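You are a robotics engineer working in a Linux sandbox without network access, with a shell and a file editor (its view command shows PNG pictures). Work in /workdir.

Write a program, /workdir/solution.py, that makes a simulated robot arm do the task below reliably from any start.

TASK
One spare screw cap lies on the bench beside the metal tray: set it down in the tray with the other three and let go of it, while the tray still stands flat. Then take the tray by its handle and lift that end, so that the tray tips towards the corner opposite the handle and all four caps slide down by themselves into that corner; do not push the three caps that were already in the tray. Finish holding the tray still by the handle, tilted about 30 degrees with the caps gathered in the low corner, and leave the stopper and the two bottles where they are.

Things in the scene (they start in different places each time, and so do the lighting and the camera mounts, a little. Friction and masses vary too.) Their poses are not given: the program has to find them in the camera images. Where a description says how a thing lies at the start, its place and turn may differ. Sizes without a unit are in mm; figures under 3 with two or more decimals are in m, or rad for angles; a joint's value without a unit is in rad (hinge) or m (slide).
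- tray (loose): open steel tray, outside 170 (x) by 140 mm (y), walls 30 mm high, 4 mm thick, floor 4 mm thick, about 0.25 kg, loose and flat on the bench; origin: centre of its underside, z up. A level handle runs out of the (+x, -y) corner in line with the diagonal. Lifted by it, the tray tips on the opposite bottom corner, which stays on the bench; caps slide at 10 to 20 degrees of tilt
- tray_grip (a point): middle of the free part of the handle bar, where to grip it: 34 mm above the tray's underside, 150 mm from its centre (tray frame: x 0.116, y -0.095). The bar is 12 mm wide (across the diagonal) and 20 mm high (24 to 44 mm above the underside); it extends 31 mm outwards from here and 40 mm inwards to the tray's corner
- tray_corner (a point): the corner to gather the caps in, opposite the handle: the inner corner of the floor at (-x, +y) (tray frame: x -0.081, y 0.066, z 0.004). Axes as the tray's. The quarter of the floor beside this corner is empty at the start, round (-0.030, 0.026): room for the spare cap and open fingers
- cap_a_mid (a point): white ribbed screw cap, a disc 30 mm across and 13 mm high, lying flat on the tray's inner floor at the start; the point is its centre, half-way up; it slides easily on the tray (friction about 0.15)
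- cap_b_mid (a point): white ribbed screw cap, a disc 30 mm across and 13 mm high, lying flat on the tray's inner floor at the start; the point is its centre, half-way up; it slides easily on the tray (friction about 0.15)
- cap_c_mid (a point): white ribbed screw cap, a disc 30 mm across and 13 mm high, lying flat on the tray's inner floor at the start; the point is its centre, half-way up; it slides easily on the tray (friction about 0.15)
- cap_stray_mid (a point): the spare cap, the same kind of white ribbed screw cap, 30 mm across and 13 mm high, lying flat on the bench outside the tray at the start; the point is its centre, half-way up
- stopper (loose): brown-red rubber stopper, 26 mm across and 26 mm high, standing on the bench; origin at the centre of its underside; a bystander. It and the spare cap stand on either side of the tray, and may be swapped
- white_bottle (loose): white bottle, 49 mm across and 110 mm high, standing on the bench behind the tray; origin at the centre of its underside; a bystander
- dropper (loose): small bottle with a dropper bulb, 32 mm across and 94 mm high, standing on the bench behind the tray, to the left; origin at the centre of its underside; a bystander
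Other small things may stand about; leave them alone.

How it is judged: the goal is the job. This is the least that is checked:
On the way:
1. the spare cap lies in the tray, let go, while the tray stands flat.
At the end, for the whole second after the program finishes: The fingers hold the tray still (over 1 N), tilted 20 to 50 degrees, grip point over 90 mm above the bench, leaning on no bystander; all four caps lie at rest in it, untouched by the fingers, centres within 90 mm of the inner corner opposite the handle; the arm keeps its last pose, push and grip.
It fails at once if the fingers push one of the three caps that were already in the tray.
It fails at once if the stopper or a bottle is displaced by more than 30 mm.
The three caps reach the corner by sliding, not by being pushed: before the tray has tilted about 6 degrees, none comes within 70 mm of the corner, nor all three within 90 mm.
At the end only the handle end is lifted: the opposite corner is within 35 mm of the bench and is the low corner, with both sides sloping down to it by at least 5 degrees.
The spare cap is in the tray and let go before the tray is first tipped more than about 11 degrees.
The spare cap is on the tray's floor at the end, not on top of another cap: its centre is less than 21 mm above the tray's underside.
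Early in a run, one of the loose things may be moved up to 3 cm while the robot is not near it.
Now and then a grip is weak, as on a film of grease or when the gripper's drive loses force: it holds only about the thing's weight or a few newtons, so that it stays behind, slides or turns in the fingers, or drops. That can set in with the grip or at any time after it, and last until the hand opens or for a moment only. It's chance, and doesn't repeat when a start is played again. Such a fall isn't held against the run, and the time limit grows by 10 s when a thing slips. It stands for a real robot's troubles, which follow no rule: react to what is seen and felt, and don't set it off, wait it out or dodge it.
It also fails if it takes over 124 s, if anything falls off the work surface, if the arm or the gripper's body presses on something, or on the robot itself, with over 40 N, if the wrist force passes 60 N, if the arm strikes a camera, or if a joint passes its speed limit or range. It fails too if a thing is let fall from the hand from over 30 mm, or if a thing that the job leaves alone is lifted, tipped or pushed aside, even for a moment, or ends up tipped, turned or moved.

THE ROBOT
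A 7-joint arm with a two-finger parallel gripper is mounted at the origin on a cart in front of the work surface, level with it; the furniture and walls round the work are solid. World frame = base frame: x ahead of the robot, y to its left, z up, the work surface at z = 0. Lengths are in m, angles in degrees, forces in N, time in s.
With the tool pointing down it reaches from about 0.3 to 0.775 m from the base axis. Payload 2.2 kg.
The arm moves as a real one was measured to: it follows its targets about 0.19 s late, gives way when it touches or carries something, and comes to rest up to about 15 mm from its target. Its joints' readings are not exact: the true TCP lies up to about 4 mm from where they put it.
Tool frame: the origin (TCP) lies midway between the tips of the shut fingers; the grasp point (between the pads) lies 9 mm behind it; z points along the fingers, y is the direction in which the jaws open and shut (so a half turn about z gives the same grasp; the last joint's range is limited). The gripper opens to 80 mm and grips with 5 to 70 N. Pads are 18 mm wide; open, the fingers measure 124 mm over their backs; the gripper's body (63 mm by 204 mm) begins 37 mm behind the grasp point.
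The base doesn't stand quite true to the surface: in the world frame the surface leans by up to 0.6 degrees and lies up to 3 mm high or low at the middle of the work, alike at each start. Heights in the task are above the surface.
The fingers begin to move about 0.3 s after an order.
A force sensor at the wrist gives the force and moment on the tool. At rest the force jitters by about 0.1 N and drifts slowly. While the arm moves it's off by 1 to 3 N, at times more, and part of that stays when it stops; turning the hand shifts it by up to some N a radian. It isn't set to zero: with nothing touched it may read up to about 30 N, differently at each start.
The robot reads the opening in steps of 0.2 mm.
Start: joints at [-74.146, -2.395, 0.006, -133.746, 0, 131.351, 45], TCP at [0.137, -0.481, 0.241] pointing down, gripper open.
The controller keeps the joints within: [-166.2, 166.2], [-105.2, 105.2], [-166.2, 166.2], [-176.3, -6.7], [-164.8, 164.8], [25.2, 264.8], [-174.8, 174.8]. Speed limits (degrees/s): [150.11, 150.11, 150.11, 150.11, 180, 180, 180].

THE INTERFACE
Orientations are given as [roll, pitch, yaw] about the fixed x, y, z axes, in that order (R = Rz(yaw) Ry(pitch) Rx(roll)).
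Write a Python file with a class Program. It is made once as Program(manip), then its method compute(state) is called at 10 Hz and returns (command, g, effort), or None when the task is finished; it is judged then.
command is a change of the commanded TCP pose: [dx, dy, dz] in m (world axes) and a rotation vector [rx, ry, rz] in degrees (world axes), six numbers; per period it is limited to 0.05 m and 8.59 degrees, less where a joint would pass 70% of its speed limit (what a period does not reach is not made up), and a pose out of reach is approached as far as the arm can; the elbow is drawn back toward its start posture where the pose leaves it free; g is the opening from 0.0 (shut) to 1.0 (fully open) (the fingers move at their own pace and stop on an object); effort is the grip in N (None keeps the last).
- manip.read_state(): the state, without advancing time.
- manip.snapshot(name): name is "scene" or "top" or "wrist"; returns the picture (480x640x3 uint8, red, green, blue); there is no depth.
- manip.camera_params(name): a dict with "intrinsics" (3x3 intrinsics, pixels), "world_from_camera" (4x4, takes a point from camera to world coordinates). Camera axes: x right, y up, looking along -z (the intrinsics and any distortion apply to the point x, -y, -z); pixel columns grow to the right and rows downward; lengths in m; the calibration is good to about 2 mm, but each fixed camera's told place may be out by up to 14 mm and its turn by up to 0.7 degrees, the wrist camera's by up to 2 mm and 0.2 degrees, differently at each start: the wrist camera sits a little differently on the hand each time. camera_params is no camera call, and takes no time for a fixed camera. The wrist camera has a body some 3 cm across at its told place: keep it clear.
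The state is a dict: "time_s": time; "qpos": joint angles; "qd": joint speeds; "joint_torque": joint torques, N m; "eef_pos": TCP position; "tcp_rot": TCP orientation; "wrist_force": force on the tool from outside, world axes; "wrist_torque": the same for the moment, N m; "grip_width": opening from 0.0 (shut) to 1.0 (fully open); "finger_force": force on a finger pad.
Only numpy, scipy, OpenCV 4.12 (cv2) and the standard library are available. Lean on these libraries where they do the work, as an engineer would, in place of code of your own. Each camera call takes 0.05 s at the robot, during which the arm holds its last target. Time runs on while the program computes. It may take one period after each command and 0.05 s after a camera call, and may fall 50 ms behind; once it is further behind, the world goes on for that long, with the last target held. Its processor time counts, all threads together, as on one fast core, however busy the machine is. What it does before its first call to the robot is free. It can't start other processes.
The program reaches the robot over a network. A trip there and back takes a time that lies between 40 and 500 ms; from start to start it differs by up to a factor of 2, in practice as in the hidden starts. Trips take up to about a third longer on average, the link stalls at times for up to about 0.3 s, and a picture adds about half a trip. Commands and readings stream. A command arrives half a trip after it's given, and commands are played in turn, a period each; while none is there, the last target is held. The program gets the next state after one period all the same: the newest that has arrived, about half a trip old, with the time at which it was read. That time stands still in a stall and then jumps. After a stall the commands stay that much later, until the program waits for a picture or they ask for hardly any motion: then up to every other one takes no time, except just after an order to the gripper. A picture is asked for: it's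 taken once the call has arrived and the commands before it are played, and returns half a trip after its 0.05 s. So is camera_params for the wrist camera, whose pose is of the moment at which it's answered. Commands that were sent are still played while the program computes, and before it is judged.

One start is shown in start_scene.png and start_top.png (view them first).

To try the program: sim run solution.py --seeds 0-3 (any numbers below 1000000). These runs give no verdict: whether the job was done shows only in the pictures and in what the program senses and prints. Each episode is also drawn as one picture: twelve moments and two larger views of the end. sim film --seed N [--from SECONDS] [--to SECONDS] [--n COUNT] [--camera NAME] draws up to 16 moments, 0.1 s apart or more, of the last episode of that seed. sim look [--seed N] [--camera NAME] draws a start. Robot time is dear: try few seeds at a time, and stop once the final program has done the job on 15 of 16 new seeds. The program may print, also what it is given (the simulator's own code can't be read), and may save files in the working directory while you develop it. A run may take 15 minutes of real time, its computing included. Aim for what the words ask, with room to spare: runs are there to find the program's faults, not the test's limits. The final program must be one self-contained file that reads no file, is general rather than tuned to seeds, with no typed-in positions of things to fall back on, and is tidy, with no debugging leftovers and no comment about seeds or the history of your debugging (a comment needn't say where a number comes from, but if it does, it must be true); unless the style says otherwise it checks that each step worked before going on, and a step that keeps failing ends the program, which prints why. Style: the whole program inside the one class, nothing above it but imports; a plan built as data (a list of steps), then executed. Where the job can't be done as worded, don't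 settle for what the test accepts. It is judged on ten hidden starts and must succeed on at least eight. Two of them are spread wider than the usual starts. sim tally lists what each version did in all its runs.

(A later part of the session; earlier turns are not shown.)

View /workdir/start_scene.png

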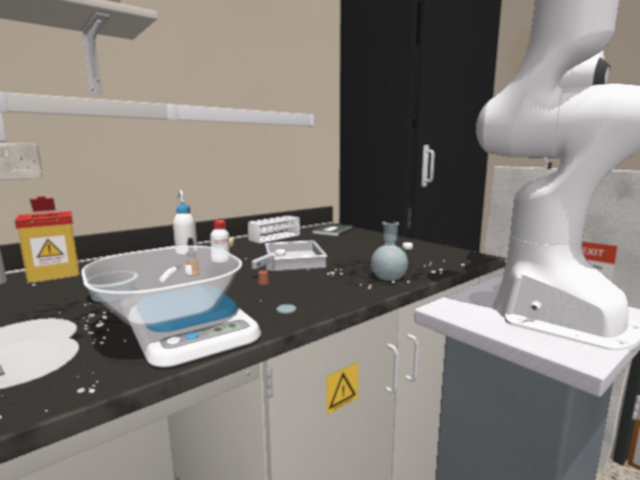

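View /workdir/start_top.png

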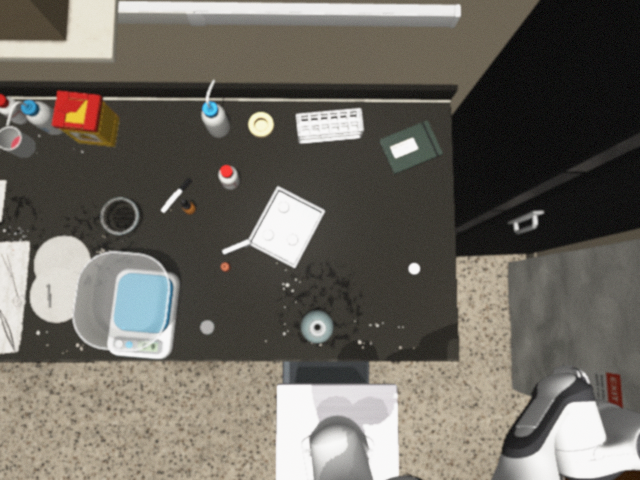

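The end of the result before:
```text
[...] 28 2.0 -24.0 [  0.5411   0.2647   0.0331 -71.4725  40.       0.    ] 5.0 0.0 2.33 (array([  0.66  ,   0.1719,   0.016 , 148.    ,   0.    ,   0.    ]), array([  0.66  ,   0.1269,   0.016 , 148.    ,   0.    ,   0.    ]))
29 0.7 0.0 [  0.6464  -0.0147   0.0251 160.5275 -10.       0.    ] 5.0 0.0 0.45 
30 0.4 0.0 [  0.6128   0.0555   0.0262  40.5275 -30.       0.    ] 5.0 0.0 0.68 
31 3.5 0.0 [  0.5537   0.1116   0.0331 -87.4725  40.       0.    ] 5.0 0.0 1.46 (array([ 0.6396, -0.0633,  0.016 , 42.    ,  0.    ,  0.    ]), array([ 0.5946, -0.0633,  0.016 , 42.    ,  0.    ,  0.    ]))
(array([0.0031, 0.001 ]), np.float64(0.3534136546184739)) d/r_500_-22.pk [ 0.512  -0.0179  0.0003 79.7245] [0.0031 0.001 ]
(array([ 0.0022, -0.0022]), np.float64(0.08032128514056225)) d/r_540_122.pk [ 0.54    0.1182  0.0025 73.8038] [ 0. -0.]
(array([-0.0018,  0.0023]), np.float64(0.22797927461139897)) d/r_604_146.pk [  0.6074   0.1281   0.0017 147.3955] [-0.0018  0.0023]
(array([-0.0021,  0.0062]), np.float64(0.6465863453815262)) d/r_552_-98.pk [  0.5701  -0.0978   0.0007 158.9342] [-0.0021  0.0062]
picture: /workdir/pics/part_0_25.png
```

View /workdir/pics/part_0_25.png

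```bash
cd /workdir; python3 mkdbg.py; mkdir -p old2; mv d/r_*.pk old2; for s in 28 11 25 26; do sim run dbg.py --seeds $s | cut -c1-230; done
```

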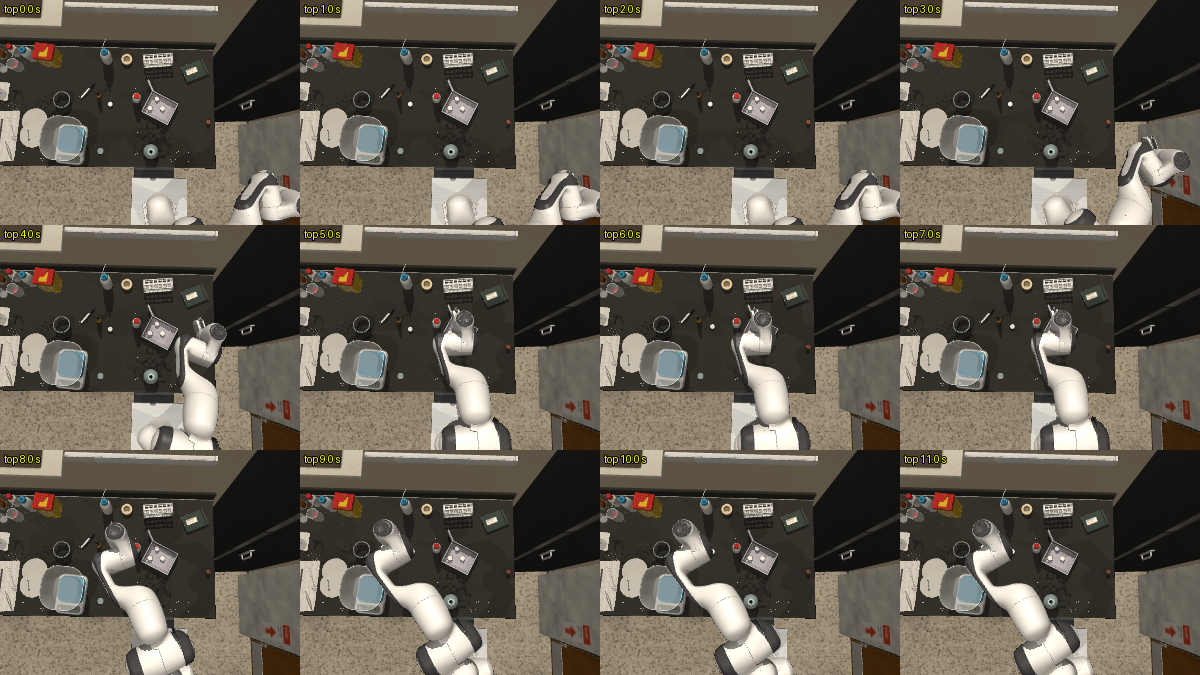

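```text
seed 28: ran (105.07 s, 2.35 s of it while the program computed)
  peaks (forces smoothed over 0.04 s; joint_speed as a share of its limit): {'wrist_N': 4.72, 'joint_speed': 0.54}
  printed:
       top [  0.604   0.146   0.    148.   ]
    [  1.1 s] survey the bench: done
       fit [  0.6109   0.1223   0.0022 147.1915] 1.0
       caps [[34.0, 30.0], [40.0, -40.0], [-20.0, -8.0]] [0.94, 0.91, 0.88, 0.3] {'s': array([ 0.4315, -0.2007]), 'd': array([0.5516, 0.4784]), 'w': array([0.6176, 0.3159])}
    [  7.2 s] measure the tray: done
       fit [0.515  0.3206 0.0048] 1.0
    [ 10.6 s] find the spare cap: done
       choose cost 0.40 (0.40) room 0.024
       fit [0.5078 0.3284 0.0031] 0.94
       fingers 20.5 [  0.5083   0.3275   0.008  -60.     -12.       0.    ] err [ 0.2132 -0.1415 -0.7817  0.1138  0.3872  0.8638] w 29.2 F 15.0 [-0.1002 -0.0992 -0.1781]
    [ 23.2 s] pick up the spare cap: done
       choose cost 0.84 (0.84) room 0.012
       fit [  0.6073   0.1281   0.0018 147.402 ] 0.75
       caps [[34.0, 28.0], [-19.0, -9.0], [41.0, -42.0]] [0.99, 0.94, 0.88, 0.31] {'s': array([ 0.4384, -0.2244]), 'd': array([0.5713, 0.4557]), 'w': array([0.6301, 0.2893])}
       choose cost 0.70 (0.70) room 0.013
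       fingers 38.4 [  0.6137   0.0826   0.0106  60.     -12.       0.    ] err [-0.8962 -2.0182  2.644  -0.4901  0.2801  0.0422] w 38.0 F 0.7 [ 0.6299  0.1217 -2.7987]
    [ 40.0 s] set the cap in the tray: done
       fit [  0.6074   0.1281   0.0017 147.4462] 0.99
       caps [[35.0, 28.0], [-38.0, 37.0], [41.0, -42.0], [-20.0, -8.0]] [0.98, 0.93, 0.92, 0.88, 0.32] {'s': array([ 0.4384, -0.2244]), 'd': array([0.5713, 0.4557]), 'w': array([0.6301, 0.2893])}
    [ 42.5 s] check that the cap is in: done
       choose cost 2.85 (2.85) room 0.007
       choose cost 1.80 (1.80) room 0.016
       choose cost 4.53 (4.53) room 0.010
       choose cost 1.22 (1.22) room 0.009
       choose cost 0.63 (0.63) room 0.016
       choose cost 0.49 (0.49) room 0.007
    [ 45.7 s] the handle is crowded: sliding the tray aside
       fingers 57.0 [  0.6838   0.1613   0.0177 147.4462   0.       0.    ] err [ 4.0399  0.9065 -6.6123  0.1542 -0.7301  0.0329] w 3.9 F 15.0 [-0.3885  0.1906  0.3545]
       fingers 61.3 [  0.6838   0.1163   0.0177 147.4462   0.       0.    ] err [-2.0269 -2.6203 -2.8532  0.4956 -0.5716 -0.0667] w 28.0 F 0.0 [ 0.2386 -0.9174 -3.0511]
       fit [  0.613    0.0881   0.0013 146.5932] 0.69
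       caps [[-37.0, 37.0], [-19.0, -8.0], [35.0, 29.0], [40.0, -41.0]] [0.92, 0.9, 0.78, 0.76, 0.34] {'s': array([ 0.4384, -0.2244]), 'd': array([0.5666, 0.4583]), 'w': array([0.6246, 0.2911])}
       choose cost 0.66 (0.66) room 0.016
    [ 65.4 s] see to room at the handle: done
       fit [0.0014 0.0035] 0.41
       fingers 81.1 [  0.5714   0.2297   0.0344 -72.8792  40.       0.    ] err [-0.1237 -0.5123  0.2729  0.2125  0.1118 -0.1063] w 11.7 F 35.0 [ 0.4385 -0.0036  0.115 ]
    [ 81.3 s] grip the handle: done
    [ 88.8 s] tip the tray: done
       caps [] [0.22] {'s': array([ 0.4384, -0.2244]), 'd': array([0.5666, 0.4583]), 'w': array([0.6246, 0.2911])}
    [ 89.6 s] check that the caps slid: done
    [ 91.6 s] hold the tray still: done
       END namespace(grasp=array([  0.5714,   0.2297,   0.0344, -72.8792,  40.    ,   0.    ]), aim=np.float64(3.0391574110436177), draw=0.0, cost=np.float64(0.6584008384965546)) 91.5583 (np.int64(0), np.float32(0.9952458), np.int
       w 11.657142857142857 34.998518228530884
       fingers 98.7 [  0.5714   0.2297   0.0344 -72.8792  40.      -0.    ] err [ 0.6028 -2.1382 -2.5911 -3.4009  0.2519  0.2036] w 28.0 F 0.0 [0.0584 0.2775 2.8414]
       fit [  0.6138   0.0882   0.0015 146.3727] 0.74
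       caps [[-66.0, 21.0], [-36.0, 51.0], [-67.0, 51.0], [-42.0, 3.0]] [0.95, 0.94, 0.93, 0.92, 0.32] {'s': array([ 0.4384, -0.2244]), 'd': array([0.5666, 0.4583]), 'w': array([0.6246, 0.2911])}
       FINAL [0.0475 0.0472 0.0207 0.0743]
    d/r_604_146.pk
seed 28 drawn, picture: /workdir/pics/film_10_28.png
1 run
seed 11: ran (88.23 s, 2.04 s of it while the program computed)
  peaks (forces smoothed over 0.04 s; joint_speed as a share of its limit): {'wrist_N': 4.33, 'joint_speed': 0.23}
  printed:
       top [  0.552  -0.098   0.    156.   ]
    [  0.9 s] survey the bench: done
       fit [  0.5687  -0.1009   0.0004 158.6703] 1.0
       caps [[50.0, 26.0], [42.0, -33.0], [-6.0, 2.0]] [0.97, 0.97, 0.9, 0.26] {'s': array([ 0.4148, -0.2167]), 'd': array([0.5738, 0.3242]), 'w': array([0.6018, 0.0844])}
    [  5.8 s] measure the tray: done
       fit [0.402  0.3595 0.0079] 1.0
    [ 10.0 s] find the spare cap: done
       choose cost 0.08 (0.08) room 0.086
       fit [0.3977 0.365  0.0025] 1.0
       fingers 19.1 [  0.3977   0.365    0.0055 -60.       0.       0.    ] err [-0.201   0.0721 -0.7273  0.2528  0.2582  0.4366] w 29.2 F 15.0 [-0.8631 -0.3487  0.0801]
    [ 21.8 s] pick up the spare cap: done
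       choose cost 0.60 (0.60) room 0.014
       fit [  0.5702  -0.0968   0.0003 158.9437] 0.81
       caps [[49.0, 25.0], [42.0, -32.0], [-6.0, 2.0]] [0.99, 0.97, 0.92, 0.31] {'s': array([ 0.4148, -0.2167]), 'd': array([0.5905, 0.3213]), 'w': array([0.6185, 0.0815])}
       choose cost 0.56 (0.56) room 0.014
       fingers 33.0 [   0.5788   -0.144     0.0073 -108.        0.        0.    ] err [ 0.3967 -1.0136 -1.4533 -0.5895 -0.0808 -0.2003] w 38.0 F 0.0 [ 0.0437  0.1048 -0.1246]
    [ 34.6 s] set the cap in the tray: done
       fit [  0.5702  -0.0978   0.0007 158.9162] 0.97
       caps [[42.0, -32.0], [49.0, 25.0], [-28.0, 40.0], [-6.0, 1.0]] [0.99, 0.98, 0.96, 0.91, 0.29] {'s': array([ 0.4148, -0.2167]), 'd': array([0.5905, 0.3213]), 'w': array([0.6185, 0.0815])}
    [ 37.0 s] check that the cap is in: done
       choose cost 1.33 (1.33) room 0.023
       choose cost 2.30 (2.30) room 0.007
       choose cost 0.88 (0.88) room 0.021
       choose cost 0.52 (0.52) room 0.037
       choose cost 0.74 (0.74) room 0.018
       choose cost 0.20 (0.20) room 0.019
       choose cost 0.03 (0.03) room 0.029
       choose cost 0.19 (0.19) room 0.026
       choose cost 0.98 (0.98) room 0.009
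       choose cost 0.41 (0.41) room 0.023
    [ 39.8 s] the handle is crowded: sliding the tray aside
       fingers 48.0 [   0.6599   -0.0987    0.0167 -111.0838    0.        0.    ] err [ 0.1443 -0.5606 -0.7751 -0.2967  0.0063  0.0731] w 3.9 F 15.0 [-0.2984  0.0344 -0.0039]
       fingers 52.3 [   0.6281   -0.1305    0.0167 -111.0838    0.        0.    ] err [-7.632  -0.7371  4.149  -0.5432  0.0543  1.5949] w 28.0 F 0.0 [-1.0324 -0.2632 -3.6002]
       fit [  0.552   -0.1264   0.0003 156.8867] 0.8
       caps [[49.0, 26.0], [-28.0, 41.0], [43.0, -33.0], [-6.0, 2.0]] [0.99, 0.96, 0.93, 0.9, 0.28] {'s': array([ 0.4148, -0.2167]), 'd': array([0.5905, 0.3213]), 'w': array([0.62  , 0.0816])}
       choose cost 0.15 (0.15) room 0.029
    [ 56.2 s] see to room at the handle: done
       fit [0.0023 0.0048] 0.3
       fingers 65.5 [  0.485    0.0114   0.0253 -62.5858   0.       0.    ] err [-0.2735  0.4713 -0.7924  0.2859  0.0547 -0.2849] w 11.7 F 34.9 [-0.8159  0.0444 -0.384 ]
    [ 65.8 s] grip the handle: done
    [ 73.5 s] tip the tray: done
       caps [] [0.29] {'s': array([ 0.4148, -0.2167]), 'd': array([0.5905, 0.3213]), 'w': array([0.62  , 0.0816])}
    [ 74.1 s] check that the caps slid: done
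    [ 75.8 s] hold the tray still: done
       END namespace(grasp=array([  0.485 ,   0.0114,   0.0253, -62.5858,   0.    ,   0.    ]), aim=np.float64(5.995960519053563), draw=0.0, cost=np.float64(0.14990479699748238)) 75.7667 (np.int64(0), np.float32(0.9992387), np.int
       w 11.657142857142857 34.996079206466675
       fingers 82.7 [  0.485    0.0114   0.0253 -62.5858   0.      -0.    ] err [ 2.536  -2.8025 -4.3787 -1.3507  0.4831  0.0563] w 28.0 F 0.0 [0.0346 0.0482 2.2056]
       fit [  0.5452  -0.1243   0.0003 156.6047] 0.74
       caps [[-66.0, 51.0], [-36.0, 51.0], [-40.0, 6.0], [-66.0, 21.0]] [0.97, 0.97, 0.94, 0.9, 0.26] {'s': array([ 0.415 , -0.2141]), 'd': array([0.5905, 0.3213]), 'w': array([0.62  , 0.0816])}
       FINAL [0.0214 0.0472 0.0723 0.0472]
    d/r_552_-98.pk
seed 11 drawn, picture: /workdir/pics/film_11_11.png
1 run
seed 25: ran (92.59 s, 1.66 s of it while the program computed)
  peaks (forces smoothed over 0.04 s; joint_speed as a share of its limit): {'wrist_N': 2.5, 'joint_speed': 0.42}
  printed:
       top [ 0.548  0.002  0.    64.   ]
    [  1.0 s] survey the bench: done
       fit [ 0.5651 -0.0009  0.0019 64.3585] 1.0
       caps [[39.0, -44.0], [50.0, 27.0], [-16.0, -6.0]] [0.98, 0.97, 0.97, 0.29] {'s': array([ 0.4726, -0.2854]), 'w': array([0.6008, 0.1366]), 'd': array([0.6114, 0.3615])}
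    [  9.4 s] measure the tray: done
       fit [0.6032 0.2811 0.0093] 1.0
    [ 12.0 s] find the spare cap: done
       choose cost 0.18 (0.18) room 0.027
       fit [0.5985 0.2883 0.0036] 0.94
       fingers 21.7 [  0.5985   0.2883   0.0066 -80.       0.       0.    ] err [ 0.2503 -0.0624 -0.6012 -0.0245 -0.0319  0.2061] w 29.2 F 15.0 [ 0.1032  0.0164 -0.3747]
    [ 24.4 s] pick up the spare cap: done
       choose cost 0.37 (0.37) room 0.018
       fit [ 0.563   0.0021  0.002  64.5906] 0.76
       caps [[-15.0, -6.0], [40.0, -43.0], [52.0, 26.0]] [0.99, 0.99, 0.97, 0.3] {'s': array([ 0.4898, -0.2883]), 'w': array([0.6117, 0.1416]), 'd': array([0.6381, 0.3641])}
       choose cost 0.32 (0.32) room 0.018
       fingers 36.1 [  0.5153  -0.0029   0.009  -24.       0.       0.    ] err [ 0.3698 -0.2523 -0.8153 -0.242  -0.391   0.0358] w 38.0 F 0.0 [ 0.0982 -0.291   0.2042]
    [ 37.7 s] set the cap in the tray: done
       fit [ 0.5629  0.0023  0.0017 64.6013] 0.99
       caps [[40.0, -43.0], [-15.0, -6.0], [-28.0, 38.0], [52.0, 26.0]] [1.0, 0.99, 0.97, 0.97, 0.3] {'s': array([ 0.4898, -0.2883]), 'w': array([0.6115, 0.1418]), 'd': array([0.6381, 0.3641])}
    [ 39.9 s] check that the cap is in: done
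       choose cost 2.53 (2.53) room 0.014
       choose None
       choose cost 2.57 (2.57) room 0.007
       choose cost 0.77 (0.75) room 0.018
       choose cost 1.52 (1.03) room 0.019
       choose cost 0.20 (0.20) room 0.014
    [ 39.9 s] the handle is crowded: sliding the tray aside
       fingers 47.5 [  0.5553  -0.0871   0.0177 -25.3987   0.       0.    ] err [ 0.0987 -0.3997 -0.8286 -0.1482 -0.0566  0.0559] w 3.9 F 15.0 [ 0.4527 -0.1306 -0.2433]
       fingers 51.9 [  0.5553  -0.1321   0.0177 -25.3987   0.       0.    ] err [-0.9856 -0.8875 -0.9842 -0.1506  0.6502  0.2525] w 28.0 F 0.0 [ 0.2389 -0.0798  0.1406]
       fit [ 0.5628 -0.0438  0.0017 64.1888] 0.75
       caps [[-15.0, -7.0], [39.0, -43.0], [51.0, 26.0], [-28.0, 37.0]] [0.99, 0.98, 0.97, 0.96, 0.33] {'s': array([ 0.4898, -0.2883]), 'w': array([0.6115, 0.1418]), 'd': array([0.6381, 0.3641])}
       choose cost 0.66 (0.65) room 0.018
    [ 55.9 s] see to room at the handle: done
       fit [ 0.0008 -0.002 ] 0.27
       fingers 65.9 [ 0.6897  0.0126  0.0267 24.7164  0.      0.    ] err [ 0.4481  0.0245 -0.7195  0.0366 -0.0761 -0.0191] w 11.7 F 35.0 [-0.5671  0.4022  0.5255]
    [ 66.1 s] grip the handle: done
    [ 73.8 s] tip the tray: done
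       caps [] [0.0] {'s': array([ 0.4898, -0.2883]), 'w': array([0.6115, 0.1418]), 'd': array([0.6381, 0.3641])}
    [ 74.5 s] check that the caps slid: done
    [ 76.4 s] hold the tray still: done
       END namespace(grasp=array([ 0.6897,  0.0126,  0.0267, 24.7164,  0.    ,  0.    ]), aim=np.float64(4.051356225078362), draw=0.0, cost=np.float64(0.6607004223806361)) 76.425 (np.int64(0), np.float32(0.99866885), np.int64(351)
       w 11.657142857142857 34.99988257884979
       fingers 83.5 [ 0.6897  0.0126  0.0267 24.7164  0.      0.    ] err [ 4.4833  0.4171 -4.1538  0.0069  1.3993  0.1006] w 28.0 F 0.0 [ 0.1274 -0.3155  2.1508]
       fit [ 0.5553 -0.045   0.0014 63.9387] 0.66
       caps [[-34.0, 50.0], [-44.0, -2.0], [-66.0, 20.0]] [0.97, 0.97, 0.96, 0.48] {'s': array([ 0.4898, -0.2883]), 'w': array([0.6115, 0.1418]), 'd': array([0.6381, 0.3641])}
       fit [ 0.5551 -0.0466  0.0015 63.9472] 0.87
       caps [[-44.0, -1.0], [-65.0, 21.0], [-35.0, 51.0], [-65.0, 51.0]] [1.0, 1.0, 1.0, 0.99, 0.32] {'s': array([ 0.4898, -0.2883]), 'w': array([0.6115, 0.1418]), 'd': array([0.6381, 0.3641])}
       FINAL [0.0762 0.048  0.0487 0.022 ]
    d/r_548_2.pk
seed 25 drawn, picture: /workdir/pics/film_12_25.png
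1 run
seed 26: ran (79.74 s, 0.82 s of it while the program computed)
  peaks (forces smoothed over 0.04 s; joint_speed as a share of its limit): {'wrist_N': 2.52, 'joint_speed': 0.36}
  printed:
       top [  0.456  -0.074   0.    100.   ]
    [  1.1 s] survey the bench: done
       fit [  0.4737  -0.0838   0.0014 100.9182] 1.0
       caps [[56.0, -38.0], [-37.0, -23.0]] [1.0, 1.0, 0.4] {'s': array([ 0.5142, -0.1912]), 'd': array([0.6013, 0.2357]), 'w': array([0.6197, 0.3556])}
    [  8.8 s] measure the tray: done
       fit [0.3209 0.3421 0.0414] 0.98
       fit [0.3999 0.3601 0.0074] 1.0
    [ 13.5 s] find the spare cap: done
       choose cost 0.43 (0.43) room 0.091
       fit [0.3944 0.3633 0.003 ] 1.0
       fingers 22.7 [  0.3934   0.365    0.0096 -60.      24.       0.    ] err [ 0.0557 -1.3924 -1.4733 -0.4917  0.0028  0.3514] w 29.2 F 15.0 [-0.0093 -0.6224 -0.2378]
    [ 25.6 s] pick up the spare cap: done
       choose cost 0.67 (0.67) room 0.017
       fit [  0.4724  -0.0853   0.0012 101.291 ] 0.87
       caps [[48.0, 36.0], [56.0, -39.0], [-36.0, -23.0]] [1.0, 1.0, 1.0, 0.35] {'s': array([ 0.5356, -0.199 ]), 'd': array([0.619 , 0.2259]), 'w': array([0.6374, 0.3457])}
       choose cost 0.63 (0.63) room 0.017
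       fingers 38.0 [ 0.435  -0.1178  0.0118 -0.     24.      0.    ] err [-3.798   1.2514  0.2364  0.0928 -0.145   0.0368] w 38.0 F 0.0 [0.0281 0.0156 0.3478]
    [ 39.7 s] set the cap in the tray: done
       fit [  0.4722  -0.0852   0.0009 101.2893] 1.0
       caps [[48.0, 36.0], [56.0, -39.0], [-29.0, 36.0], [-36.0, -23.0]] [1.0, 1.0, 1.0, 0.99, 0.27] {'s': array([ 0.5348, -0.2003]), 'd': array([0.619 , 0.2259]), 'w': array([0.6374, 0.3457])}
    [ 42.3 s] check that the cap is in: done
       choose cost 0.10 (0.10) room 0.029
    [ 42.3 s] see to room at the handle: done
       fit [0.0044 0.0005] 0.22
       fingers 52.7 [ 0.5471  0.0477  0.0259 61.8168  0.      0.    ] err [ 0.0931  0.5936 -1.047   0.2772  0.0273 -0.2166] w 11.7 F 35.0 [-0.2688 -0.0487  0.064 ]
    [ 52.9 s] grip the handle: done
    [ 60.4 s] tip the tray: done
       caps [] [0.0] {'s': array([ 0.5348, -0.2003]), 'd': array([0.619 , 0.2259]), 'w': array([0.6374, 0.3457])}
    [ 61.2 s] check that the caps slid: done
    [ 63.1 s] hold the tray still: done
       END namespace(grasp=array([ 0.5471,  0.0477,  0.0259, 61.8168,  0.    ,  0.    ]), aim=np.float64(3.4450137108018), draw=0.0, cost=np.float64(0.1011412862597769)) 63.1167 (np.int64(0), np.float32(0.99985653), np.int64(351),
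       w 11.657142857142857 34.999533891677856
       fingers 70.3 [ 0.5471  0.0477  0.0259 61.8168  0.      0.    ] err [ 5.4328 -0.7075 -5.7129  0.023   0.8455  0.1517] w 28.0 F 0.0 [0.2771 0.0339 1.9498]
       fit [  0.4644  -0.0856   0.0007 100.562 ] 0.65
       caps [[-44.0, 22.0], [-65.0, 1.0], [-35.0, 50.0]] [1.0, 0.99, 0.91, 0.35] {'s': array([ 0.5356, -0.2024]), 'd': array([0.619 , 0.2259]), 'w': array([0.6374, 0.3457])}
       fit [  0.4638  -0.0837   0.0009 100.5348] 0.9
       caps [[-45.0, 22.0], [-36.0, 50.0], [-65.0, 1.0], [-66.0, 50.0]] [1.0, 1.0, 0.99, 0.99, 0.29] {'s': array([ 0.5346, -0.1995]), 'd': array([0.619 , 0.2259]), 'w': array([0.6374, 0.3457])}
       FINAL [0.057  0.048  0.0671 0.0226]
    d/r_456_-74.pk
seed 26 drawn, picture: /workdir/pics/film_13_26.png
1 run
```

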